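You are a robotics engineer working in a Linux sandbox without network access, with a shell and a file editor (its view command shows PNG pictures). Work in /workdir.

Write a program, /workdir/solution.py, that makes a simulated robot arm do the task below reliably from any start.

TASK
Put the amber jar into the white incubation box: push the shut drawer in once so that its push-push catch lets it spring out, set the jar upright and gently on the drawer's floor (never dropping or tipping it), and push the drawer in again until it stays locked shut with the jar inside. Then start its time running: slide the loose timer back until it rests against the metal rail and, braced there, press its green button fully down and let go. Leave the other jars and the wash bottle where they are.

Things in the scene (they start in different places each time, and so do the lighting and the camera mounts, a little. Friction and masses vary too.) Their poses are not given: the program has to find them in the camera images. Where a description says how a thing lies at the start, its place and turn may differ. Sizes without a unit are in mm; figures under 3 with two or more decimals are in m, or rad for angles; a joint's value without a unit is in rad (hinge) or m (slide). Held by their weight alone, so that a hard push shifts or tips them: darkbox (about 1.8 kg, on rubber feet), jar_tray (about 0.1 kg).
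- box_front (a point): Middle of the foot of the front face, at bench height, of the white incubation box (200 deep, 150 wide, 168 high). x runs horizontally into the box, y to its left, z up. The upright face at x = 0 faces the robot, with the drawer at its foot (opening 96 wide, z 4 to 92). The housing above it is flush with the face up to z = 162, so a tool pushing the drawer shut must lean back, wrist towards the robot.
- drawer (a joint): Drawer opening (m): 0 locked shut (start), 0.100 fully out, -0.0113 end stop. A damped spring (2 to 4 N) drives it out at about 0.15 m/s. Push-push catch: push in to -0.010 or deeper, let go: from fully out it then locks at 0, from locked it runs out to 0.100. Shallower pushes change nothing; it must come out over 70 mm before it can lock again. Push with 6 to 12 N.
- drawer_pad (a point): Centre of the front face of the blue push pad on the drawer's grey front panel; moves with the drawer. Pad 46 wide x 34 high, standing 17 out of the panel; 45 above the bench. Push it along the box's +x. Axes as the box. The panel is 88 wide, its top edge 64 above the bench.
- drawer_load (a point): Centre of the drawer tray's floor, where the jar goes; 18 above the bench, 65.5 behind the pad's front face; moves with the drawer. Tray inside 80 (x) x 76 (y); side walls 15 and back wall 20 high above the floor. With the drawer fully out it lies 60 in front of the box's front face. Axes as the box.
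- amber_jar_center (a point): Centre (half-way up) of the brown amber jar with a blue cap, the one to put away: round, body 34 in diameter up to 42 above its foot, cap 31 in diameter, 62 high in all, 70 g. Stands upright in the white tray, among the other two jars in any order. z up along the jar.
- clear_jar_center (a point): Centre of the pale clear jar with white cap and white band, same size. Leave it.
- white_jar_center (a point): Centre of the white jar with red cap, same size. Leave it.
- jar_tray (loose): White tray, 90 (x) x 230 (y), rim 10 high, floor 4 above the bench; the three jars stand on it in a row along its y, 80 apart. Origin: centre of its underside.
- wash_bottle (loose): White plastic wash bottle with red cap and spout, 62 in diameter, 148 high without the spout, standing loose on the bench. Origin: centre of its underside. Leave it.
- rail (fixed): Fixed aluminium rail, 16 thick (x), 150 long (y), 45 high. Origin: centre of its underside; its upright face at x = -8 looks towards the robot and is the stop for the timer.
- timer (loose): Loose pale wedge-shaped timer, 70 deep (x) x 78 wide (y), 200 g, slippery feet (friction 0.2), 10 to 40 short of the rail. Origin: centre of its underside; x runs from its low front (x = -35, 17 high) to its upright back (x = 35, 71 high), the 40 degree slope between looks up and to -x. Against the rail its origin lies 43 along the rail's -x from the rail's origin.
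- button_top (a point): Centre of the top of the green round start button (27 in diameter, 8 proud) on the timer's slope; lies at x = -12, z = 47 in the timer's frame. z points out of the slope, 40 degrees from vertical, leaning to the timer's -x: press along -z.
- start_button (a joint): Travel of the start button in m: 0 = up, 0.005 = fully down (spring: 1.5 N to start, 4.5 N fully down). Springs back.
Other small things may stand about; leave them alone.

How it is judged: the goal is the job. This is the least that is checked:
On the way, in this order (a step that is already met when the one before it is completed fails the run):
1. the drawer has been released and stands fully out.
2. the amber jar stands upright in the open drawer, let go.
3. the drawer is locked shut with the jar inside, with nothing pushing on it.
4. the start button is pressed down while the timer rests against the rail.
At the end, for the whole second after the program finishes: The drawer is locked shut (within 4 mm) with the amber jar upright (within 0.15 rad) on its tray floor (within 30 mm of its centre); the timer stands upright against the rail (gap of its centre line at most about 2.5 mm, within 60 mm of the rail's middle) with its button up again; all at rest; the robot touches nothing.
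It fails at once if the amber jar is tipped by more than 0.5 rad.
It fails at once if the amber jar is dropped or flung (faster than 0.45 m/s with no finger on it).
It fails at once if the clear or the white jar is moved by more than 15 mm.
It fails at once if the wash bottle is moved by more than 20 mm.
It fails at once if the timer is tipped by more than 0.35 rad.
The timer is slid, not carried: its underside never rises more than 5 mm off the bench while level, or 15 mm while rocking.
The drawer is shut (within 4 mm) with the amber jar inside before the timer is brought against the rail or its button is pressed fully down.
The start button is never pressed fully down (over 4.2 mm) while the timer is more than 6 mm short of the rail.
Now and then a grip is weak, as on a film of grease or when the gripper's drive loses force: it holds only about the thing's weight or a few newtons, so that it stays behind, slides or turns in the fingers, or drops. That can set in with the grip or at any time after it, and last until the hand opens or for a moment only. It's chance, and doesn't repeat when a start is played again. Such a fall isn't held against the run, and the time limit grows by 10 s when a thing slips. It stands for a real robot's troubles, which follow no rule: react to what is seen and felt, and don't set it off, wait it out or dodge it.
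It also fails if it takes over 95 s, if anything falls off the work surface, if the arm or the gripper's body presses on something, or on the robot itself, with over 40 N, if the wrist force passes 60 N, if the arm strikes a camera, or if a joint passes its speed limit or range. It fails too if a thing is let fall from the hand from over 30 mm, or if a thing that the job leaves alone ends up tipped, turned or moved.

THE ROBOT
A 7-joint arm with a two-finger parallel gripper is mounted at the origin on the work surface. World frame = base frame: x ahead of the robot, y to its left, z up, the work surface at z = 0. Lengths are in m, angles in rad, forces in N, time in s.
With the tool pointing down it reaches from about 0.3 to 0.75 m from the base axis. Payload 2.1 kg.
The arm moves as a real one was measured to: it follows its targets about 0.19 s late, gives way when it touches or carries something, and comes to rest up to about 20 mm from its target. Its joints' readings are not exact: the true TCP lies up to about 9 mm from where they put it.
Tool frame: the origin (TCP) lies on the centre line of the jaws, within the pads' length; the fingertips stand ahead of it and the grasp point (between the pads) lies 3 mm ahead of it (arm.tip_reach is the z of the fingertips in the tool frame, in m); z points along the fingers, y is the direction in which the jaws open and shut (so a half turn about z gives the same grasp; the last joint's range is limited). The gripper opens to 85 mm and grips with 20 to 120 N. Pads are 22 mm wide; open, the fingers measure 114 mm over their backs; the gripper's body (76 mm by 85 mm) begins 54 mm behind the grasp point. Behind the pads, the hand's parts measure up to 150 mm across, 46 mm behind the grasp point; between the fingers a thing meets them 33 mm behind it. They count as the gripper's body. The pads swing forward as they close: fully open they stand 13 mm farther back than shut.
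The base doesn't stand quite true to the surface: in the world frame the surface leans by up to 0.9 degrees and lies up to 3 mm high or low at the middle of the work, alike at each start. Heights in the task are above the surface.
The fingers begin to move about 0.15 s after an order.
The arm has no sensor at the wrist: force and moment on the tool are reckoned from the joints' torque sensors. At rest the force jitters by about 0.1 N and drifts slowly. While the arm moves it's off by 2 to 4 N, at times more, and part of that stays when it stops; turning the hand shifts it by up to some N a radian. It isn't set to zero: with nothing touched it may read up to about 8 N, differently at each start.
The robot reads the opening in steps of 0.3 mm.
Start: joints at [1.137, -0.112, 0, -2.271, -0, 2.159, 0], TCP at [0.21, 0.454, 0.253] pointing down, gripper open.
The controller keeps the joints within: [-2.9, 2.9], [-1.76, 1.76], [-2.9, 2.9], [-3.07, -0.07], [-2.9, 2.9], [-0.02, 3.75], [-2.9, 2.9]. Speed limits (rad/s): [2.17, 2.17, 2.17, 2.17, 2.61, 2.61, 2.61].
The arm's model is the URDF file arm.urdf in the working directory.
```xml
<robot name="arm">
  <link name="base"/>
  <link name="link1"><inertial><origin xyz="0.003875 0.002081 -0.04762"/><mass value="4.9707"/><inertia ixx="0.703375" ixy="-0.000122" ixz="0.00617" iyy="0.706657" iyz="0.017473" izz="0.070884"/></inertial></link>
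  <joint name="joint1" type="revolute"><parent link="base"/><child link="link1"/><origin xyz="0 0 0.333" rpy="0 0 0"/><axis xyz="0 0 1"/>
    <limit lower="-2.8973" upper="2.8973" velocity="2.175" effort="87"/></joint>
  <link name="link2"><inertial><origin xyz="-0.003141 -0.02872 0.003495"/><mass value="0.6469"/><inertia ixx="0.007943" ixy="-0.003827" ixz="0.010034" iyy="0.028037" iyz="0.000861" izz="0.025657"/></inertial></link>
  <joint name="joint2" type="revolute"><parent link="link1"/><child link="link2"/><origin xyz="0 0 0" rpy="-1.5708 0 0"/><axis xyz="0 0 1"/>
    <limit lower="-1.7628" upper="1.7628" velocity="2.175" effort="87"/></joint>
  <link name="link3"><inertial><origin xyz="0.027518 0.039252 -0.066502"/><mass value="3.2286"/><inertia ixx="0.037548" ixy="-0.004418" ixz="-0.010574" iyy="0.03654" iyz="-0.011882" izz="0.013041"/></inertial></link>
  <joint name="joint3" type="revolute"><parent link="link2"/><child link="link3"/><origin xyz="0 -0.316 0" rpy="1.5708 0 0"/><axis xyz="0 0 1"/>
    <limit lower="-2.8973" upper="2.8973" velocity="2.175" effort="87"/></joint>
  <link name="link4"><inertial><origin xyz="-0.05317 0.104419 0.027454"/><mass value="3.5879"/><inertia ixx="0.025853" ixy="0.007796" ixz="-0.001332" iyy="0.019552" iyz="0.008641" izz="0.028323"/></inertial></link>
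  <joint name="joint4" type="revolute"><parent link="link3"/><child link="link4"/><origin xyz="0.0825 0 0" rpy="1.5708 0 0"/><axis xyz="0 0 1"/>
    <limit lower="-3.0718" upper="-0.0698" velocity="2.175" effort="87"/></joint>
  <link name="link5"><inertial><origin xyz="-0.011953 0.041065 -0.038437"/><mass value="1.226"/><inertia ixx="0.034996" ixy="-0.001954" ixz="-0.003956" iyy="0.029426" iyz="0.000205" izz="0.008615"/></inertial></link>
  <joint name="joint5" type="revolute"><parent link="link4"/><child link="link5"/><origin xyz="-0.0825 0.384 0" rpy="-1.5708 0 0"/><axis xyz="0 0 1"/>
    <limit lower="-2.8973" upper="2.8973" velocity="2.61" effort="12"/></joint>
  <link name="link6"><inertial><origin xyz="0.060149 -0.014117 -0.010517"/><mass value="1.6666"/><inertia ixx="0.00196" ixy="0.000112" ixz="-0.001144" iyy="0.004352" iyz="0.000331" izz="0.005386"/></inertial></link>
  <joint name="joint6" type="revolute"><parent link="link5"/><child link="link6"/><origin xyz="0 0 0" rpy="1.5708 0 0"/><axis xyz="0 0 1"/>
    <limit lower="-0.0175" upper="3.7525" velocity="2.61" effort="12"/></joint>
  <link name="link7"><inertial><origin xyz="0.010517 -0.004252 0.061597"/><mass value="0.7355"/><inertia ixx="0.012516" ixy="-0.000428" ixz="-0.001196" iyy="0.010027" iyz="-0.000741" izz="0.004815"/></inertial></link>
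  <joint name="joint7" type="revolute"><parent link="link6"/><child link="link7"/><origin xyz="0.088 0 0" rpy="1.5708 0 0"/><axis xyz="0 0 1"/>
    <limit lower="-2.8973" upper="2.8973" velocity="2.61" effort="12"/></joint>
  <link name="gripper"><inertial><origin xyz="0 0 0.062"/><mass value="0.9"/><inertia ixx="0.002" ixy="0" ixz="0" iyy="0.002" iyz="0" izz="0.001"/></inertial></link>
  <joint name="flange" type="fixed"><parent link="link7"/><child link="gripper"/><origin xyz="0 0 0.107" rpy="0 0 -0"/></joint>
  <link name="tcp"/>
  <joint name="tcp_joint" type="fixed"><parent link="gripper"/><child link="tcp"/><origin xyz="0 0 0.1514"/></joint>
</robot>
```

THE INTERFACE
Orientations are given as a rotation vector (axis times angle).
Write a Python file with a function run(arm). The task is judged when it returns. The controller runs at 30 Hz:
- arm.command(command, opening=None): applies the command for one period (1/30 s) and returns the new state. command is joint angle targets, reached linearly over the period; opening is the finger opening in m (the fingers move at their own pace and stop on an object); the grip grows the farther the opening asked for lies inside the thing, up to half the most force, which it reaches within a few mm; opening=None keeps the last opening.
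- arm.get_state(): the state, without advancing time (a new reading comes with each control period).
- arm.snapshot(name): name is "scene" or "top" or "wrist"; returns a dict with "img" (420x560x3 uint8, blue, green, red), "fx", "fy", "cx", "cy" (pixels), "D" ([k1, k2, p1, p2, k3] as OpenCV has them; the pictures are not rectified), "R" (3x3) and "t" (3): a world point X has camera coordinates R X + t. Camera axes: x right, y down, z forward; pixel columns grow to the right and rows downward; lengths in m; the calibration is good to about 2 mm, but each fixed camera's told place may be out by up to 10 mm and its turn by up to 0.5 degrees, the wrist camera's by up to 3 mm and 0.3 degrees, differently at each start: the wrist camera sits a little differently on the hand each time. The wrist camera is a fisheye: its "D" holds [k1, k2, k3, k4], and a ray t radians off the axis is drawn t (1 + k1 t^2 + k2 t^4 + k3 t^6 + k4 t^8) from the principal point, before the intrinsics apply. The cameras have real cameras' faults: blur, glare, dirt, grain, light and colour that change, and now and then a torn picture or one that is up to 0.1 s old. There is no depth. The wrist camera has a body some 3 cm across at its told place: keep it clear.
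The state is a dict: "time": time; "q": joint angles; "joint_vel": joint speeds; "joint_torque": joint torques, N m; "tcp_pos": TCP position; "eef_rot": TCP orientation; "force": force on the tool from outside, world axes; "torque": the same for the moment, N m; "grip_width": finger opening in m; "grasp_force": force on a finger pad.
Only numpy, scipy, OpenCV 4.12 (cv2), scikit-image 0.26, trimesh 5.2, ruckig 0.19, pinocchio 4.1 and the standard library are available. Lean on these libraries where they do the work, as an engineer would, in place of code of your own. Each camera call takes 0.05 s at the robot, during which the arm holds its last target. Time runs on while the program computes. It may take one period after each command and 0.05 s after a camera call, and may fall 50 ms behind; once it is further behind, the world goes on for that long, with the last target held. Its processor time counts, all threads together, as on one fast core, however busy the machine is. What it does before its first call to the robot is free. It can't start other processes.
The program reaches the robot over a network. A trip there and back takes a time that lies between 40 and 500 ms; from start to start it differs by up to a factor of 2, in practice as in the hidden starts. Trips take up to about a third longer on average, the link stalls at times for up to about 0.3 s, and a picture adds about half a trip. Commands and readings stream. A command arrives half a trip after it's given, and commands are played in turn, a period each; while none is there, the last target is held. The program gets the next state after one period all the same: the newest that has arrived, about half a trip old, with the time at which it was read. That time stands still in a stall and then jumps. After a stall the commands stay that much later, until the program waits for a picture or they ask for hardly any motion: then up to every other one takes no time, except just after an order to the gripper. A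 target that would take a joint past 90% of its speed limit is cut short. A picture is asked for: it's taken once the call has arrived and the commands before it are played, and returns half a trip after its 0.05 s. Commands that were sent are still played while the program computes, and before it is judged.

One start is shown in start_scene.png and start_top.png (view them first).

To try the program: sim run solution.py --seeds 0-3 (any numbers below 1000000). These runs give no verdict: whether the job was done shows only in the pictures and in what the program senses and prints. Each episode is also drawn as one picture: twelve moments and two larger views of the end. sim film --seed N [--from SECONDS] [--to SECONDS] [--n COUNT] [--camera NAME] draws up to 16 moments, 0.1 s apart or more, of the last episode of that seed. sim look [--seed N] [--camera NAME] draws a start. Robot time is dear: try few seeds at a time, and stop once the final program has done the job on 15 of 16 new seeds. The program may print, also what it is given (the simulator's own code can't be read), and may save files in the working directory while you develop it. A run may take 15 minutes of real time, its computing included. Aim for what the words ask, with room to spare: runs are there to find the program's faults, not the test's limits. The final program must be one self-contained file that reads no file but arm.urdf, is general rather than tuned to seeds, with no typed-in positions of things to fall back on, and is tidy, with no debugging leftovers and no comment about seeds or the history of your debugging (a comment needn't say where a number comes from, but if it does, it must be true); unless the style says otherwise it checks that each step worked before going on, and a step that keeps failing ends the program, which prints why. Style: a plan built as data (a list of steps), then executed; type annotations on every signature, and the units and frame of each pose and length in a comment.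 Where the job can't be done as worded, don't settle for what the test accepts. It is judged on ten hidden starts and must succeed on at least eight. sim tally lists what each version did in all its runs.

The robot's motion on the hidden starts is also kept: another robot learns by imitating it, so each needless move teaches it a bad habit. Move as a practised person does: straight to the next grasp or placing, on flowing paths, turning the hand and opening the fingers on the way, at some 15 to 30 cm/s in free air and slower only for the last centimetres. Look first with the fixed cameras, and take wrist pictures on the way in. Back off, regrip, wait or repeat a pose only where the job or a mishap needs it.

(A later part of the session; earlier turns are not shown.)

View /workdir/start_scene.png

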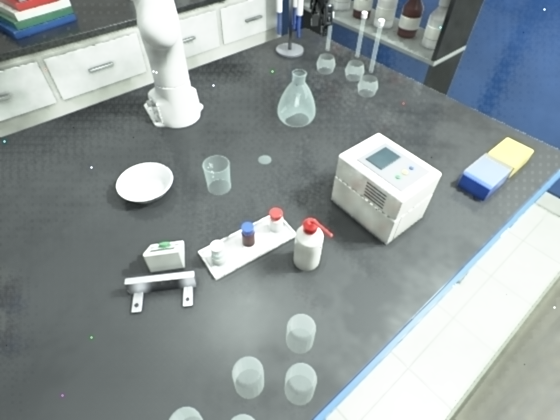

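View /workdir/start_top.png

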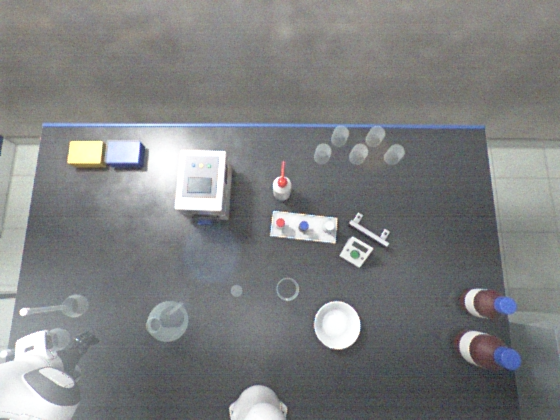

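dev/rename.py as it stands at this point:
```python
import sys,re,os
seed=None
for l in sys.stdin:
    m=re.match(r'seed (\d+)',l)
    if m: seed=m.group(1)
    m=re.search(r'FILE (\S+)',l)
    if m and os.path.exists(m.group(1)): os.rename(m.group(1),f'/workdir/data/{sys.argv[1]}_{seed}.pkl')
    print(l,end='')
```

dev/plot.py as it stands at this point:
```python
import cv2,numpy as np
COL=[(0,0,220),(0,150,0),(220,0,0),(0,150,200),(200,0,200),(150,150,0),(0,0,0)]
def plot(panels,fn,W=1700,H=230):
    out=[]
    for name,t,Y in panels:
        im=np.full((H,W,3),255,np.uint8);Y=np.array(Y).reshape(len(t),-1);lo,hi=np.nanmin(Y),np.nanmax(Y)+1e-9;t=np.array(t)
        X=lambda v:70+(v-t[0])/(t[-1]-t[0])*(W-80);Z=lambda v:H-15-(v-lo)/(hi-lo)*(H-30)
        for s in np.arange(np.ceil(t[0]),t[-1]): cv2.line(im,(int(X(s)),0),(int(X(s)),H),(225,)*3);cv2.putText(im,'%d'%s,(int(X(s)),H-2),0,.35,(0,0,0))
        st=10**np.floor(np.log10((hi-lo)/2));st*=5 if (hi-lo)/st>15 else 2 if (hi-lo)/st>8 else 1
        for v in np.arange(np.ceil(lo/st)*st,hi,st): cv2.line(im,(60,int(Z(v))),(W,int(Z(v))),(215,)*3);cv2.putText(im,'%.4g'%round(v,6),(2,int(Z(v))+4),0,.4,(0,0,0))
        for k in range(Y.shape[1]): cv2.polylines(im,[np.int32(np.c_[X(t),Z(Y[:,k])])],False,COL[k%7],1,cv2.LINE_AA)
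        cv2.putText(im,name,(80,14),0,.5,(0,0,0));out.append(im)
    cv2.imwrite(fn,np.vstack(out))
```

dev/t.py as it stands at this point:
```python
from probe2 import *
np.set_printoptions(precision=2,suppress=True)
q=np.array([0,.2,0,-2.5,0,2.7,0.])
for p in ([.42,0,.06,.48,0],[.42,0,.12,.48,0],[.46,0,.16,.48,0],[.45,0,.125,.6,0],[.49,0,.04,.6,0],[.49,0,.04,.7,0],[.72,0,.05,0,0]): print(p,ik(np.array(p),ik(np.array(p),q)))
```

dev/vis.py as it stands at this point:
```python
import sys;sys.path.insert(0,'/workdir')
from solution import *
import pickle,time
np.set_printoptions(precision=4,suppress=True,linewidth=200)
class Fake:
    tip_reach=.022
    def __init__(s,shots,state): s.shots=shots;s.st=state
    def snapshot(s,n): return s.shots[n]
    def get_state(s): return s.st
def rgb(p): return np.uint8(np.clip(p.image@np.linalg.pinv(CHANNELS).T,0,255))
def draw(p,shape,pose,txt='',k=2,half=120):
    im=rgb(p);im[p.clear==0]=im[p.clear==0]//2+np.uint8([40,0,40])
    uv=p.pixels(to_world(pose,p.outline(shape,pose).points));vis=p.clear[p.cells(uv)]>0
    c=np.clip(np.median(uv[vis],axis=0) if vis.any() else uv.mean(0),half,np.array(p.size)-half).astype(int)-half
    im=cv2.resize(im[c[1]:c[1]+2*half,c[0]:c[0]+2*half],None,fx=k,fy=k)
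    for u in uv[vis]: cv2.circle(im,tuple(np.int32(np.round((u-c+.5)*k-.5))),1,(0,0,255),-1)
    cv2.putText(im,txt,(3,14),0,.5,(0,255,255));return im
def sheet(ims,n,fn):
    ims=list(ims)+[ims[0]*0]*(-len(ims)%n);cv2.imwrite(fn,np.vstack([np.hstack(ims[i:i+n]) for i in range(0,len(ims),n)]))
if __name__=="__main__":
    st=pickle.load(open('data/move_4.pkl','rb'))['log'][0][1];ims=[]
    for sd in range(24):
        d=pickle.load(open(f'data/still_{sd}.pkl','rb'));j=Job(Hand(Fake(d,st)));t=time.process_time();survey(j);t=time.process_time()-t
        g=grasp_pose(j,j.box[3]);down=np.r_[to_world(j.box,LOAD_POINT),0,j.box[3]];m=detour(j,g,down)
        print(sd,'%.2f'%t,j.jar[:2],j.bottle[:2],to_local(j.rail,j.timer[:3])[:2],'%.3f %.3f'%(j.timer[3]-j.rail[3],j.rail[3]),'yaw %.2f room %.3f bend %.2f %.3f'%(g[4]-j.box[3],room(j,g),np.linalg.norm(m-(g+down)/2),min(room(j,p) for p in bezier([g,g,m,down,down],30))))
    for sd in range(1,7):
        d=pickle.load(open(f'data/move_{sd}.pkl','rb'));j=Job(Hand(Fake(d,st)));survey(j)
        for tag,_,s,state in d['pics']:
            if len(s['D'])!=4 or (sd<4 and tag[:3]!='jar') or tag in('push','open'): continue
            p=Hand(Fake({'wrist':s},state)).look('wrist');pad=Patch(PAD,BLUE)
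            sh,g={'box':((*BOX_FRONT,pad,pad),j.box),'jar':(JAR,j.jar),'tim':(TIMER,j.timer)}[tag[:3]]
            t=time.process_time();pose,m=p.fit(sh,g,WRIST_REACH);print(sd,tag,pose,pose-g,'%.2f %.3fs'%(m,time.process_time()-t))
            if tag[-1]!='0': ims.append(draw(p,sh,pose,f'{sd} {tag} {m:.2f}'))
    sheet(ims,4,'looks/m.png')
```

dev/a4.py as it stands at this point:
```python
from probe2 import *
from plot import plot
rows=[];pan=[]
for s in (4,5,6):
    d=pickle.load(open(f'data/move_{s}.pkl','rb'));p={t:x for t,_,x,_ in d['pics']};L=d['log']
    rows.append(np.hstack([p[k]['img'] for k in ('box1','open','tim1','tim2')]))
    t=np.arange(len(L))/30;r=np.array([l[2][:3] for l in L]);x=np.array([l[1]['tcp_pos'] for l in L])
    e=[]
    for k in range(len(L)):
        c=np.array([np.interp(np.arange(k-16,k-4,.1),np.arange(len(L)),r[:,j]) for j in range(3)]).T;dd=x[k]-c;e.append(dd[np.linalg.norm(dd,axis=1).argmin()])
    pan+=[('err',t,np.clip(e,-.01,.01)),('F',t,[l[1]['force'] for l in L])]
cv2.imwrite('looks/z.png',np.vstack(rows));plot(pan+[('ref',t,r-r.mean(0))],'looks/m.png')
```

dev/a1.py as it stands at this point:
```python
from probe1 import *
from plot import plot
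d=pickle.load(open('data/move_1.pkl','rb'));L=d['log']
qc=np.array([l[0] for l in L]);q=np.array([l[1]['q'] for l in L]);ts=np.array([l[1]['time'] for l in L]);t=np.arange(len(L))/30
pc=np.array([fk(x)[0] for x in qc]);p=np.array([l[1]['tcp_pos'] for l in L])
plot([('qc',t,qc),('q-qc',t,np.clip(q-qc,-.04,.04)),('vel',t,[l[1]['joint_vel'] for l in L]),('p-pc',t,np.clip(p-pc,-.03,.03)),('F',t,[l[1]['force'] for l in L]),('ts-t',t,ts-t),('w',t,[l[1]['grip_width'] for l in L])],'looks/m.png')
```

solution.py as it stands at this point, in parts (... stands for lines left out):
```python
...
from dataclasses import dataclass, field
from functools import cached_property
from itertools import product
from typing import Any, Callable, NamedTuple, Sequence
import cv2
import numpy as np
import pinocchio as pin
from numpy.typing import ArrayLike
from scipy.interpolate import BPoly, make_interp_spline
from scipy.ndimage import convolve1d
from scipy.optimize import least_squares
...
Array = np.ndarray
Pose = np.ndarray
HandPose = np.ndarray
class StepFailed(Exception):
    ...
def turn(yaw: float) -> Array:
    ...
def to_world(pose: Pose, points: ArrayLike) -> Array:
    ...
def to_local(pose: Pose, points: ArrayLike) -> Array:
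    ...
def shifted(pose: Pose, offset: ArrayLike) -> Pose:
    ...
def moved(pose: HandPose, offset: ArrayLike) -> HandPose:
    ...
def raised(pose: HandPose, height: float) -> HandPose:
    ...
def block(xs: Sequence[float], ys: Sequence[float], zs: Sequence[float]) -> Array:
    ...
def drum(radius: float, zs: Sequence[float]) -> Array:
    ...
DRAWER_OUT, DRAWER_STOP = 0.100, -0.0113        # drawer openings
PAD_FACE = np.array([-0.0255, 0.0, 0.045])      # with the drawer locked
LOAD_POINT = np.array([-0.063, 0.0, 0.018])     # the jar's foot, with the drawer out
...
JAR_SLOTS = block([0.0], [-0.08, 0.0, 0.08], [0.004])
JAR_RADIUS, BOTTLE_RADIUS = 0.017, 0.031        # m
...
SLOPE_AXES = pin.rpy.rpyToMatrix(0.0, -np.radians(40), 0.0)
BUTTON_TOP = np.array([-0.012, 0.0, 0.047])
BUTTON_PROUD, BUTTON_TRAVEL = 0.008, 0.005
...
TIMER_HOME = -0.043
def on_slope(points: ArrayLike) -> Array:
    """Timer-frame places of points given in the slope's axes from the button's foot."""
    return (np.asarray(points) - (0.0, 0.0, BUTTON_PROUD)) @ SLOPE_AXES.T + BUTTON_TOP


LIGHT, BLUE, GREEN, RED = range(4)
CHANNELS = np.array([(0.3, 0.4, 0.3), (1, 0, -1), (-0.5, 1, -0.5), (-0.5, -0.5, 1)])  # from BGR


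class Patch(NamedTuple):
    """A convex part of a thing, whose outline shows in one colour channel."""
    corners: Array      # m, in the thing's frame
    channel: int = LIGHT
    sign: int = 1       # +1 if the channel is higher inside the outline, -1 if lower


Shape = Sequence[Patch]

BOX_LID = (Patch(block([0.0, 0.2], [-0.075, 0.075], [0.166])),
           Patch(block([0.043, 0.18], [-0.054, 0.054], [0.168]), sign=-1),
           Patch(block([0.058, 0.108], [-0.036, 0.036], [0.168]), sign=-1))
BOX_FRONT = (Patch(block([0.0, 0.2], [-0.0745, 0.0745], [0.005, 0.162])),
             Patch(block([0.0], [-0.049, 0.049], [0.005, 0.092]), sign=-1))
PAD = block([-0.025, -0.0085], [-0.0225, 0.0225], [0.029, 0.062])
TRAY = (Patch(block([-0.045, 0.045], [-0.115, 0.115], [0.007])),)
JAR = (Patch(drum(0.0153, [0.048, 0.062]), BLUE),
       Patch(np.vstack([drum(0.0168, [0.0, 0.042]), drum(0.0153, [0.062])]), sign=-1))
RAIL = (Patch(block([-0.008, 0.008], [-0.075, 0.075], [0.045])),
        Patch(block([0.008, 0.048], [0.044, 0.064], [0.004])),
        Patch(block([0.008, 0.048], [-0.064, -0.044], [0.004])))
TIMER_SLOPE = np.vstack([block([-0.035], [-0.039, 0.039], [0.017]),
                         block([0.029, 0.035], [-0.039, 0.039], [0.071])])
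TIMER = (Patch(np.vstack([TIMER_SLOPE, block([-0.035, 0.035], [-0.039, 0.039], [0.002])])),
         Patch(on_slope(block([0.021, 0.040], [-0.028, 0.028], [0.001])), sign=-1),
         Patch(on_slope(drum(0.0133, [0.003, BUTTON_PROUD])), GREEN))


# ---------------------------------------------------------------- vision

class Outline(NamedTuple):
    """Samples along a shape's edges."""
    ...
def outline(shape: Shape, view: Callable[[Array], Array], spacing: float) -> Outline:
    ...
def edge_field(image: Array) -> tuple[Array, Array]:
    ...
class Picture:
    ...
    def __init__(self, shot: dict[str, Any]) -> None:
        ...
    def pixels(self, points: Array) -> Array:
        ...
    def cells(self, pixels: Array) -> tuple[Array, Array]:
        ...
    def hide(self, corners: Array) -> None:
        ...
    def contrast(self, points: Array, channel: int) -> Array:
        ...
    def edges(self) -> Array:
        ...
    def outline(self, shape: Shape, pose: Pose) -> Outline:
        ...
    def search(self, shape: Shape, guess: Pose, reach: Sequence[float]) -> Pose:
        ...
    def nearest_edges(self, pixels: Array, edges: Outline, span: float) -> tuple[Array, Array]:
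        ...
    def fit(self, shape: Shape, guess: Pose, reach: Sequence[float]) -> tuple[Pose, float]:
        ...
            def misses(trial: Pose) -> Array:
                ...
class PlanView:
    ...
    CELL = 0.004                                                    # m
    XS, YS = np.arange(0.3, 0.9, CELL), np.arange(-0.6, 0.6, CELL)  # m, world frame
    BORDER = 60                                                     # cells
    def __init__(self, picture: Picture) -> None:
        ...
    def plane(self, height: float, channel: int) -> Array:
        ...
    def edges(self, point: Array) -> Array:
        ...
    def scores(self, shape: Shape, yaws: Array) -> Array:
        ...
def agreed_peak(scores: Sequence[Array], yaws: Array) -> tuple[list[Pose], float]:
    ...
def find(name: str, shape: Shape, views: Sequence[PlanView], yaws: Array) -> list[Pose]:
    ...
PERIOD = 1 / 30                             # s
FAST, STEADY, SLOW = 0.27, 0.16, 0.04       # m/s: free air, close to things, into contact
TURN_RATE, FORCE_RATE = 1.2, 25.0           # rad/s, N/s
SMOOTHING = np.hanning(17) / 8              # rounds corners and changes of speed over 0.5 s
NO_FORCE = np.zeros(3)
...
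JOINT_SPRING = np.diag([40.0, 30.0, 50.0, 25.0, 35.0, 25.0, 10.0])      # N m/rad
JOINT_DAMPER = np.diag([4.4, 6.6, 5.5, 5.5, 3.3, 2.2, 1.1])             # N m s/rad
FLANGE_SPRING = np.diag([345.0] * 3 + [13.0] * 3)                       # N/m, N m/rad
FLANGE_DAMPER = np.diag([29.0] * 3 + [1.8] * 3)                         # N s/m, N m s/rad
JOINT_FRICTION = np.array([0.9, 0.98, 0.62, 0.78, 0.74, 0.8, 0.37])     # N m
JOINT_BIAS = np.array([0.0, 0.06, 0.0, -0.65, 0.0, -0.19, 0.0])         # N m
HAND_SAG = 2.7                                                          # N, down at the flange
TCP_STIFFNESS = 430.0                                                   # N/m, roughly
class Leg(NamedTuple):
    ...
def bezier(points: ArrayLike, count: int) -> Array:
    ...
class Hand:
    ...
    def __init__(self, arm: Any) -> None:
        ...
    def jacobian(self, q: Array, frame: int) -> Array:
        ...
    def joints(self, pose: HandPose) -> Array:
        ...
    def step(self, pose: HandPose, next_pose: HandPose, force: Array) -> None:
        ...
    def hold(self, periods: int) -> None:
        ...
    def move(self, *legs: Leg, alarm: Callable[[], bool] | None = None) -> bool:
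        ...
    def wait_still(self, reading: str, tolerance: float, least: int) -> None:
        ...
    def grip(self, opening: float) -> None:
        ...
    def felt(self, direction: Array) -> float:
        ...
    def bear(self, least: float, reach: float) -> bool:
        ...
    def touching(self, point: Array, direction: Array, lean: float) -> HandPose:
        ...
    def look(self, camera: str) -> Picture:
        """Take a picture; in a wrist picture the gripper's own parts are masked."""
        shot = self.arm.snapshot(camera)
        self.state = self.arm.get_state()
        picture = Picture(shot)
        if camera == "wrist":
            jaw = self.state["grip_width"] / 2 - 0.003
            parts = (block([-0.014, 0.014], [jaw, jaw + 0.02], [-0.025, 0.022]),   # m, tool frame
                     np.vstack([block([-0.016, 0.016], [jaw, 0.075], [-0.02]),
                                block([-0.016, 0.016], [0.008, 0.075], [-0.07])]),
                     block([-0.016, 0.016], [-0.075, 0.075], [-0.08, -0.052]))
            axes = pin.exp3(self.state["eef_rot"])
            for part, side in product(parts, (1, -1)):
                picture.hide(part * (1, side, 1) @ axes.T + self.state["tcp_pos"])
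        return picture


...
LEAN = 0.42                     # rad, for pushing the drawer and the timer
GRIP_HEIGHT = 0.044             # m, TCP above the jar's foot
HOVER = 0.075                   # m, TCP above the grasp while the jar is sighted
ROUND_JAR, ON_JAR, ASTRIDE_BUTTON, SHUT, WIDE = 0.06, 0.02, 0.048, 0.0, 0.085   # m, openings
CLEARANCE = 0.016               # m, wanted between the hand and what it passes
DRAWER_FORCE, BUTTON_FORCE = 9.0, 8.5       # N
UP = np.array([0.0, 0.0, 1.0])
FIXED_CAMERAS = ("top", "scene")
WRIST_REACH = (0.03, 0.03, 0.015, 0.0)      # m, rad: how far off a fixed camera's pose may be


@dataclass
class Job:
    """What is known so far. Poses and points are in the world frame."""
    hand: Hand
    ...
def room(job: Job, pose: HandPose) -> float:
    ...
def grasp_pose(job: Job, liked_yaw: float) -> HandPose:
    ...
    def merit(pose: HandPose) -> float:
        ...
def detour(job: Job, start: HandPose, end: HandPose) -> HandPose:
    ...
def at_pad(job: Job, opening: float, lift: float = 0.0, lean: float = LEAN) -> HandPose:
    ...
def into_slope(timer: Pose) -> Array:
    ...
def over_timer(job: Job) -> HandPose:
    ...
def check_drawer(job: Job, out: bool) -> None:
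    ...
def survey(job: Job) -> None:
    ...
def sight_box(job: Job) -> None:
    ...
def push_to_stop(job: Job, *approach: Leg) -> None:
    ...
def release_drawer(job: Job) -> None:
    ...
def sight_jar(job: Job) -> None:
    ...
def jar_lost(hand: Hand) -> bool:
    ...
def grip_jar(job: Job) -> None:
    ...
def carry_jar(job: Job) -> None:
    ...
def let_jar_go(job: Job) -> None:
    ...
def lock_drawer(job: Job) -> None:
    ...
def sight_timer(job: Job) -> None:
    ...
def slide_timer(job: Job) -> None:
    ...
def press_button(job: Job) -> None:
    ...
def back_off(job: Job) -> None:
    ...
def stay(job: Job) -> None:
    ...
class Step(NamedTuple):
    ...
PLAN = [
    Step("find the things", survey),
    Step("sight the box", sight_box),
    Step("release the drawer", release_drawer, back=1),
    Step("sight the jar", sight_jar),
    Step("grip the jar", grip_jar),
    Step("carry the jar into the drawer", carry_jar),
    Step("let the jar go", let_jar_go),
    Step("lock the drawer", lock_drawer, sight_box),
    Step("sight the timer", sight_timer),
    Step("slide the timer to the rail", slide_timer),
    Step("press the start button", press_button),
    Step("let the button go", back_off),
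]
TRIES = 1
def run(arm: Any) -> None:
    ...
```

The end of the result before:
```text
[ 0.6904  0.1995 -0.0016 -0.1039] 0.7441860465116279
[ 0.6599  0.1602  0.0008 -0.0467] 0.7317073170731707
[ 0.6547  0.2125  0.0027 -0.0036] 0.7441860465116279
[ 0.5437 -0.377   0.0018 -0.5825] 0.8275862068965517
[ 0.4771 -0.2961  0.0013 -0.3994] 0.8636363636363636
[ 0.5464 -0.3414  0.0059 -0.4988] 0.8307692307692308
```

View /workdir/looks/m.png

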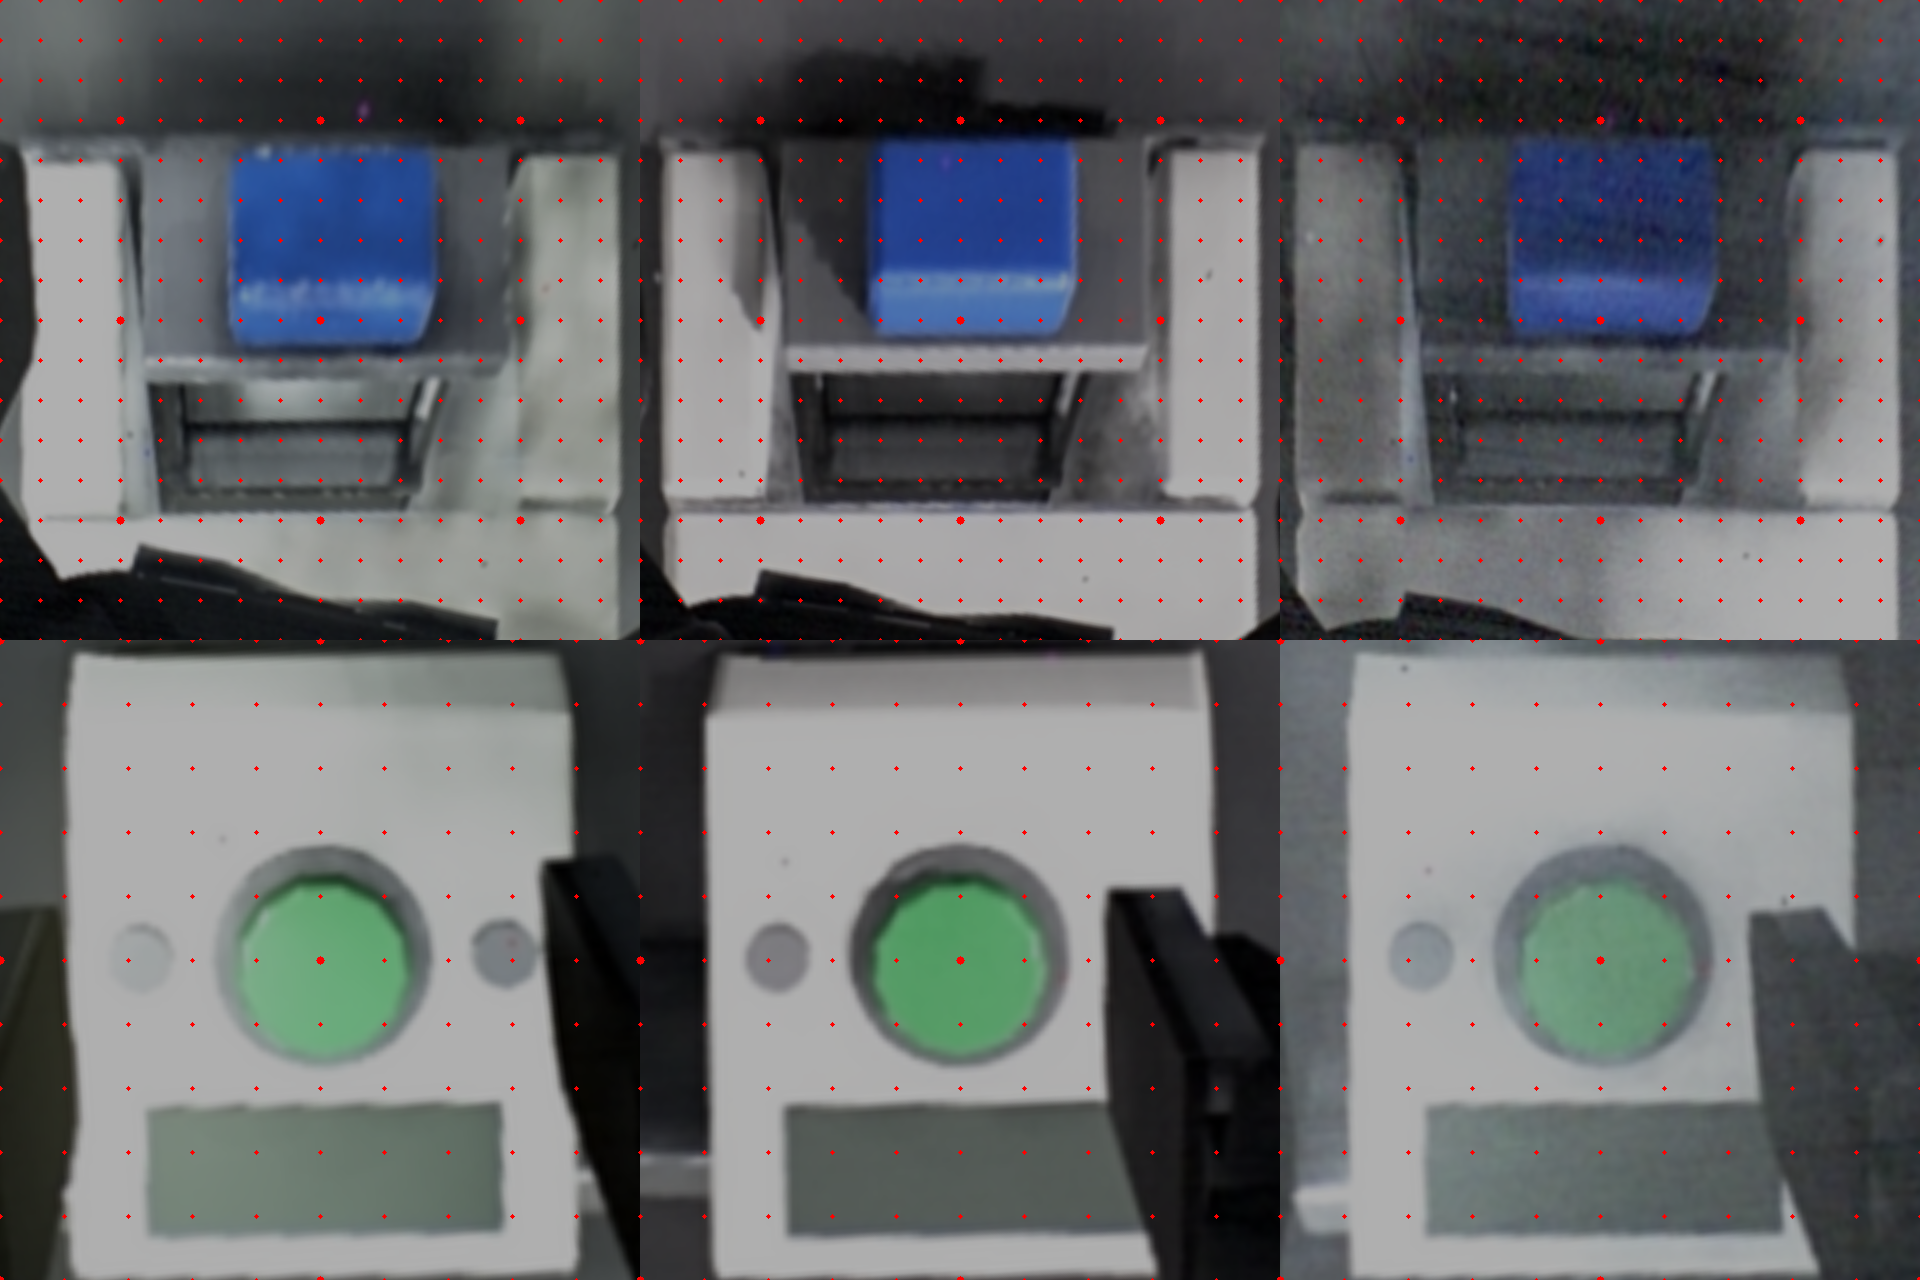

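```bash
cd /workdir; python3 - <<'E'
s=open('solution.py').read()
def rep(a,b):
    global s
    assert s.count(a)==1,a
    s=s.replace(a,b)
rep('''BOX_FRONT = (Patch(block([0.0, 0.2], [-0.0745, 0.0745], [0.005, 0.162])),
             Patch(block([0.0], [-0.049, 0.049], [0.005, 0.092]), sign=-1))''','''BOX_FRONT = (Patch(block([0.0], [0.051, 0.0745], [0.008, 0.162])),
             Patch(block([0.0], [-0.0745, -0.051], [0.008, 0.162])),
             Patch(block([0.0], [-0.051, 0.051], [0.0965, 0.162])))''')
rep('''TIMER_SLOPE = np.vstack([block([-0.035], [-0.039, 0.039], [0.017]),
                         block([0.029, 0.035], [-0.039, 0.039], [0.071])])
TIMER = (Patch(np.vstack([TIMER_SLOPE, block([-0.035, 0.035], [-0.039, 0.039], [0.002])])),
         Patch(on_slope(block([0.021, 0.040], [-0.028, 0.028], [0.001])), sign=-1),
         Patch(on_slope(drum(0.0133, [0.003, BUTTON_PROUD])), GREEN))''','''TIMER_PROFILE = ((-0.035, 0.003), (-0.035, 0.017), (0.035, 0.071), (0.035, 0.003))     # x, z
TIMER = (Patch(np.array([(x, y, z) for x, z in TIMER_PROFILE for y in (-0.0392, 0.0392)])),
         Patch(on_slope(block([0.023, 0.043], [-0.0275, 0.0275], [0.0])), sign=-1),
         Patch(on_slope(drum(0.0169, [0.0])), sign=-1),
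         Patch(on_slope(drum(0.013, [0.006, BUTTON_PROUD])), GREEN))''')
rep('''            parts = (block([-0.014, 0.014], [jaw, jaw + 0.02], [-0.025, 0.022]),   # m, tool frame
                     np.vstack([block([-0.016, 0.016], [jaw, 0.075], [-0.02]),
                                block([-0.016, 0.016], [0.008, 0.075], [-0.07])]),
                     block([-0.016, 0.016], [-0.075, 0.075], [-0.08, -0.052]))''','''            parts = (block([-0.013, 0.013], [jaw, jaw + 0.02], [-0.025, 0.018]),   # m, tool frame
                     np.vstack([block([-0.014, 0.014], [jaw, 0.075], [-0.025]),
                                block([-0.014, 0.014], [0.008, 0.075], [-0.07])]),
                     block([-0.014, 0.014], [-0.075, 0.075], [-0.08, -0.051]))''')
rep('/ 2 - 0.003','/ 2 - 0.002')
rep('WRIST_REACH = (0.03, 0.03, 0.015, 0.0)      #','WRIST_REACH = (0.035, 0.035, 0.012, 0.0)    #')
open('solution.py','w').write(s)
E
cat > dev/wrap.py <<'E'

import pickle as _pk, time as _tm
_D={'log':[],'pics':[],'fits':[],'marks':[]};_H=[]
class _Arm:
    def __init__(s,a): s.a=a;s.tip_reach=a.tip_reach
    def get_state(s): return s.a.get_state()
    def command(s,c,o=None):
        st=s.a.command(c,o);h=_H[0];_D['log'].append((np.array(c),st,np.r_[h.pose,h.force],h.q,o));return st
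    def snapshot(s,n):
        r=s.a.snapshot(n);_D['pics'].append((_D['marks'][-1][0]+':'+n,len(_D['log']),r,s.a.get_state()));return r
_i=Hand.__init__
def _init(s,a): _H.append(s);_i(s,a)
Hand.__init__=_init
_f=Picture.fit
def _fit(s,sh,g,r):
    p,m=_f(s,sh,g,r);_D['fits'].append((len(_D['pics'])-1,[tuple(x) for x in sh],g,r,p,m));return p,m
Picture.fit=_fit
_fe=Hand.felt
def _felt(s,d):
    v=_fe(s,d);print('   felt',_D['marks'][-1][0][:12],'%.1f sensed %.1f'%(v,d@(s.force_zero-s.state['force'])),'err',np.round((s.state['tcp_pos']-s.pose[:3])*1000,1));return v
Hand.felt=_felt
def _w(st):
    def act(j):
        _D['marks'].append((st.name,len(_D['log']),j.hand.state['time']));st.act(j)
    return st._replace(act=act)
PLAN[:]=[_w(s) for s in PLAN]
_run=run
def run(arm):
    try: _run(_Arm(arm))
    finally:
        f=f'/workdir/data/p_{_tm.time_ns()}.pkl';_pk.dump(_D,open(f,'wb'));print("FILE",f)
E
cat > dev/go.sh <<'E'
#!/bin/bash
cd /workdir; cat solution.py dev/wrap.py $2 > dev/logged.py; sim run dev/logged.py --seeds $1 | python3 dev/rename.py run | grep -v FILE
E
chmod +x dev/go.sh
cat > dev/show.py <<'E'
from vis import *
from plot import plot
ims=[];pan=[]
for sd in sys.argv[1:]:
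    d=pickle.load(open(f'data/run_{sd}.pkl','rb'));L=d['log']
    print(sd,[(m[0][:9],round(m[2],1)) for m in d['marks']])
    for i,sh,g,r,pose,m in d['fits']:
        tag,_,s,state=d['pics'][i];cam=tag.split(':')[1];print('  ',tag,pose,pose-g,'%.2f'%m)
        if cam=='wrist': ims.append(draw(Hand(Fake({cam:s},state)).look(cam),[Patch(*x) for x in sh],pose,f'{sd} {tag} {m:.2f}',1.6))
    t=np.arange(len(L))/30;r=np.array([l[2][:3] for l in L]);x=np.array([l[1]['tcp_pos'] for l in L]);e=[]
    for k in range(len(L)):
        c=np.array([np.interp(np.arange(k-16,k+.01,.1),np.arange(len(L)),r[:,j]) for j in range(3)]).T;dd=x[k]-c;e.append(dd[np.linalg.norm(dd,axis=1).argmin()])
    if len(pan)<8: pan+=[('err',t,np.clip(e,-.012,.012)),('F',t,[l[1]['force']-L[0][1]['force'] for l in L]),('pos',t,x-x.mean(0)),('grip',t,[(l[1]['grip_width']*1000,l[1]['grasp_force']) for l in L])]
sheet(ims,5,'looks/z.png');plot(pan,'looks/m.png',H=200)
E
dev/go.sh 4-5; python3 dev/show.py 4 5
```

View /workdir/looks/m.png

View /workdir/looks/z.png

```text
seed 4: ran (10.09 s, 0.74 s of it while the program computed)
  peaks (forces smoothed over 0.04 s; joint_speed as a share of its limit): {'wrist_N': 7.74, 'joint_speed': 0.26}
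  printed:
       felt release the  6.8 sensed 6.4 err [ 4.  -1.9  0.5]
       felt release the  6.8 sensed 6.6 err [ 4.4 -2.1  0.4]
       felt release the  6.5 sensed 5.9 err [ 4.3 -2.2  0.4]
       felt release the  6.8 sensed 6.5 err [ 4.3 -2.3  0.4]
    Could not release the drawer (try 1): the drawer's end stop is not felt.
    Giving up.
seed 5: ran (9.86 s, 0.48 s of it while the program computed)
  peaks (forces smoothed over 0.04 s; joint_speed as a share of its limit): {'wrist_N': 7.07, 'joint_speed': 0.26}
  printed:
       felt release the  6.8 sensed 6.8 err [ 5.2 -1.3  0.2]
       felt release the  6.2 sensed 5.7 err [ 5.5 -1.6  0.1]
       felt release the  6.7 sensed 6.8 err [ 5.5 -1.8  0.1]
       felt release the  6.3 sensed 6.0 err [ 5.4 -1.8  0.1]
    Could not release the drawer (try 1): the drawer's end stop is not felt.
    Giving up.
seed 4 drawn, picture: /workdir/pics/film_34_4.png
seed 5 drawn, picture: /workdir/pics/film_34_5.png
2 run
4 [('find the ', 0.0), ('sight the', 0.4), ('release t', 3.5)]
   find the things:scene [ 0.5749 -0.4144 -0.     -0.5701] [-0.0011  0.0016 -0.      0.0299] 0.76
   find the things:scene [ 0.5269 -0.3669 -0.     -0.6015] [ 0.0092  0.0108  0.     -0.0313] 0.99
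   sight the box:wrist [ 0.6925  0.1993 -0.0016 -0.0897] [ 0.0185  0.0033 -0.0016  0.0103] 0.69
5 [('find the ', 0.0), ('sight the', 0.5), ('release t', 3.4)]
   find the things:scene [ 0.5233 -0.3069 -0.     -0.4422] [-0.0007  0.0051 -0.     -0.0222] 0.82
   find the things:scene [ 0.4675 -0.2894 -0.     -0.4099] [ 0.0057 -0.0117  0.      0.0323] 1.00
   sight the box:wrist [ 0.6606  0.1601 -0.0004 -0.0444] [ 0.0086  0.0081 -0.0004  0.0056] 0.59
```

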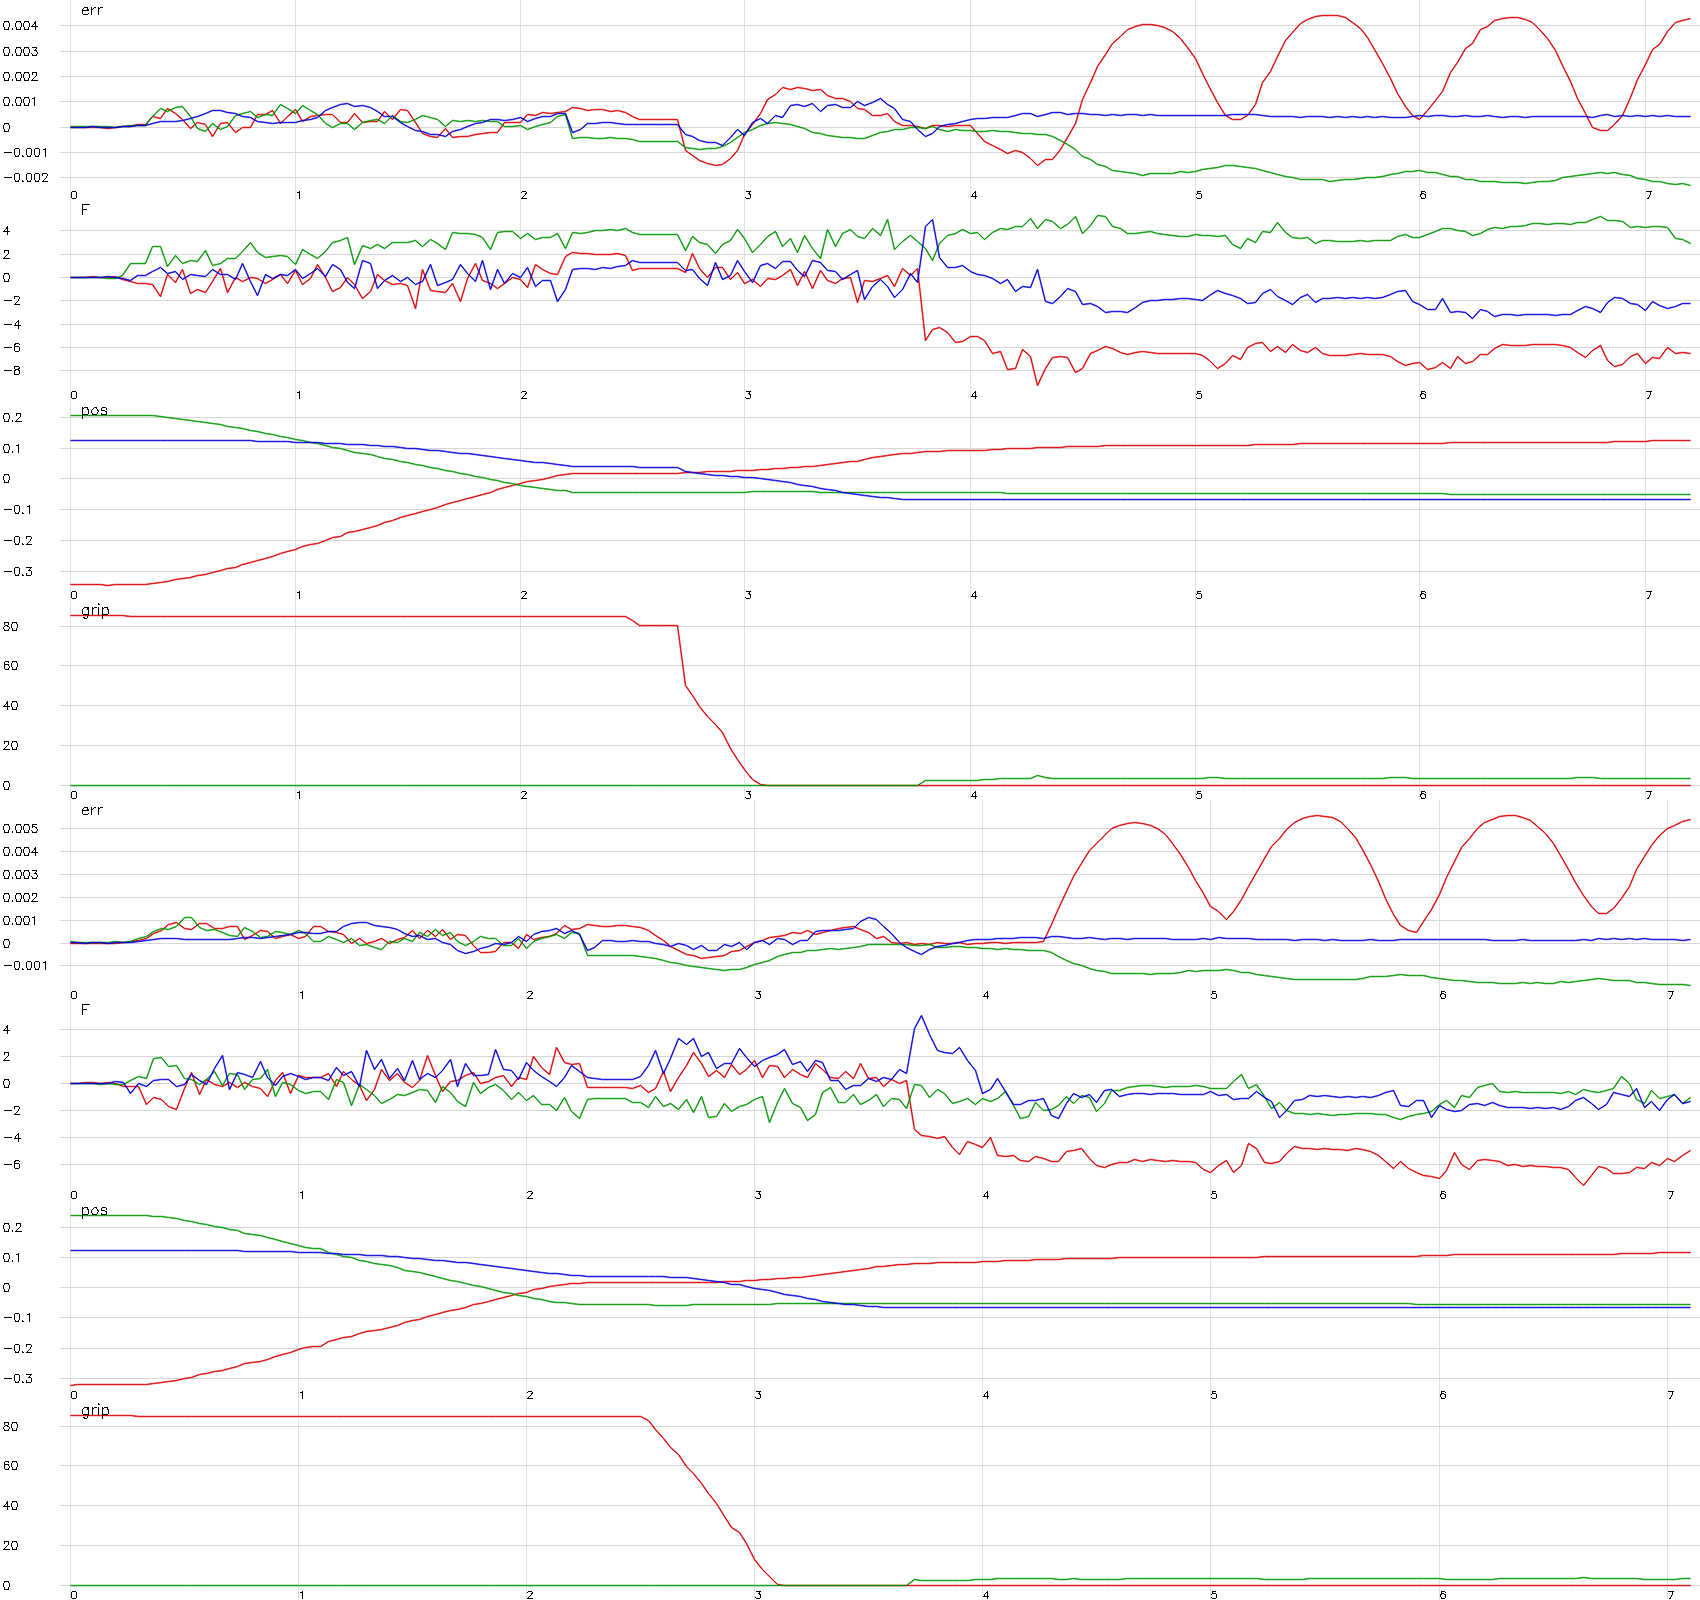

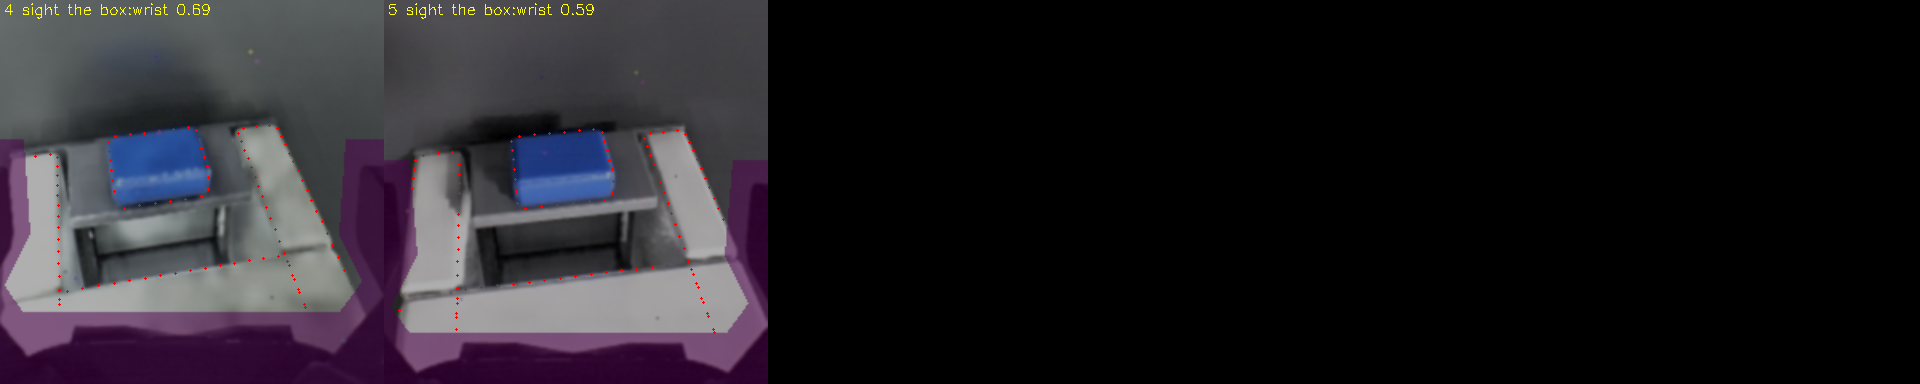

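```bash
cd /workdir; sim film --seed 5 --from 5.4 --to 9.8 --n 8 --camera top;  sim film --seed 5 --from 5.4 --to 9.8 --n 8 --camera wrist; cat > dev/t.py <<'E'
from vis import *
d=pickle.load(open('data/run_5.pkl','rb'));box=d['fits'][2][4]
for k,l in enumerate(d['log']):
    if k>100 and (k%2==0 and k<145 or k%6==0):
        s=l[1];R=pin.exp3(s['eef_rot']);e=to_local(box,s['tcp_pos']+R@[.011,0,.022])
        print(k,round(s['time'],2),np.round(e*1000,1),np.round(s['force'],1),round(s['grasp_force'],1),round(s['grip_width'],4),np.round(l[2][5],1))
E
python3 dev/t.py; ls -t pics | head -3
```

```text
picture: /workdir/pics/part_0_5.png
picture: /workdir/pics/part_1_5.png
102 4.72 [-53.9  -1.   56.7] [ 0.6 -3.8 -1.2] 0.0 0.0 0.1
104 4.78 [-46.2  -0.5  51.7] [ 1.2 -4.  -0.9] 0.0 0.0 0.4
106 4.85 [-39.   -0.2  48.3] [ 0.2 -3.3 -0.6] 0.0 0.0 1.0
108 4.91 [-34.   -0.1  46.3] [ 0.1 -3.5 -0.5] 0.0 0.0 1.8
110 4.98 [-29.2  -0.   44.9] [-0.  -4.3  0. ] 0.0 0.0 2.8
112 5.05 [-26.6  -0.1  44.5] [-4.1 -2.6  4.3] 2.4 -0.0 4.0
114 5.12 [-25.6  -0.2  44.8] [-4.3 -2.9  1.7] 2.3 -0.0 5.3
116 5.18 [-24.9  -0.1  44.9] [-5.  -3.9  1.4] 2.4 0.0 6.5
118 5.25 [-23.6  -0.2  45. ] [-4.6 -3.6  0.9] 2.5 0.0 7.6
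120 5.3 [-22.1  -0.2  45. ] [-5.  -3.5 -1.5] 2.6 0.0 8.4
122 5.37 [-19.9  -0.3  45.1] [-5.6 -3.6 -0.4] 3.1 0.0 8.8
124 5.45 [-17.4  -0.3  45.1] [-5.6 -4.1 -2.3] 3.3 0.0 9.0
126 5.51 [-15.8  -0.3  45.2] [-6.  -4.9 -2. ] 3.1 0.0 9.0
128 5.58 [-14.2  -0.3  45.2] [-5.8 -4.4 -1.9] 3.1 0.0 9.0
130 5.65 [-12.6  -0.5  45.3] [-6.  -4.1 -3.4] 2.8 0.0 9.0
132 5.72 [-11.2  -0.8  45.2] [-5.2 -3.9 -1.5] 3.1 0.0 9.0
134 5.78 [-10.1  -0.9  45.3] [-5.8 -3.4 -1.6] 2.9 0.0 9.0
136 5.84 [-9.4 -1.1 45.2] [-6.4 -4.  -1.3] 3.0 0.0 9.0
138 5.91 [-9.  -1.1 45.3] [-6.1 -3.  -1.7] 3.0 0.0 9.0
140 5.97 [-8.8 -1.1 45.3] [-5.9 -2.7 -1.5] 3.0 0.0 9.0
142 6.05 [-8.8 -1.1 45.3] [-5.9 -2.6 -1.5] 3.0 0.0 9.0
144 6.11 [-8.8 -1.1 45.3] [-6.  -2.7 -1.5] 3.0 0.0 9.0
150 6.31 [-8.7 -1.1 45.2] [-6.9 -2.8 -1.4] 3.4 0.0 9.0
156 6.52 [-5.8 -1.3 45.3] [-5.  -2.5 -1.4] 3.0 0.0 9.0
162 6.72 [-3.4 -1.4 45.3] [-5.  -4.7 -2. ] 3.0 0.0 9.0
168 6.89 [-3.3 -1.4 45.3] [-5.2 -4.7 -1.7] 3.0 0.0 9.0
174 7.12 [-3.2 -1.4 45.3] [-6.5 -4.9 -1.3] 3.5 0.0 9.0
180 7.32 [-0.2 -1.5 45.3] [-7.3 -4.  -2.4] 3.0 0.0 9.0
186 7.51 [ 3.  -1.6 45.3] [-5.9 -2.6 -2.4] 3.0 0.0 9.0
192 7.7 [ 3.3 -1.6 45.3] [-6.3 -3.1 -2.6] 3.0 0.0 9.0
198 7.92 [ 3.4 -1.6 45.3] [-7.2 -3.2 -2. ] 3.3 0.0 9.0
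204 8.11 [ 4.9 -1.6 45.3] [-6.9 -1.9 -1.6] 3.1 0.0 9.0
210 8.32 [ 8.1 -1.7 45.3] [-5.8 -3.4 -2. ] 3.0 0.0 9.0
part_1_5.png
part_0_5.png
film_34_5.png
```

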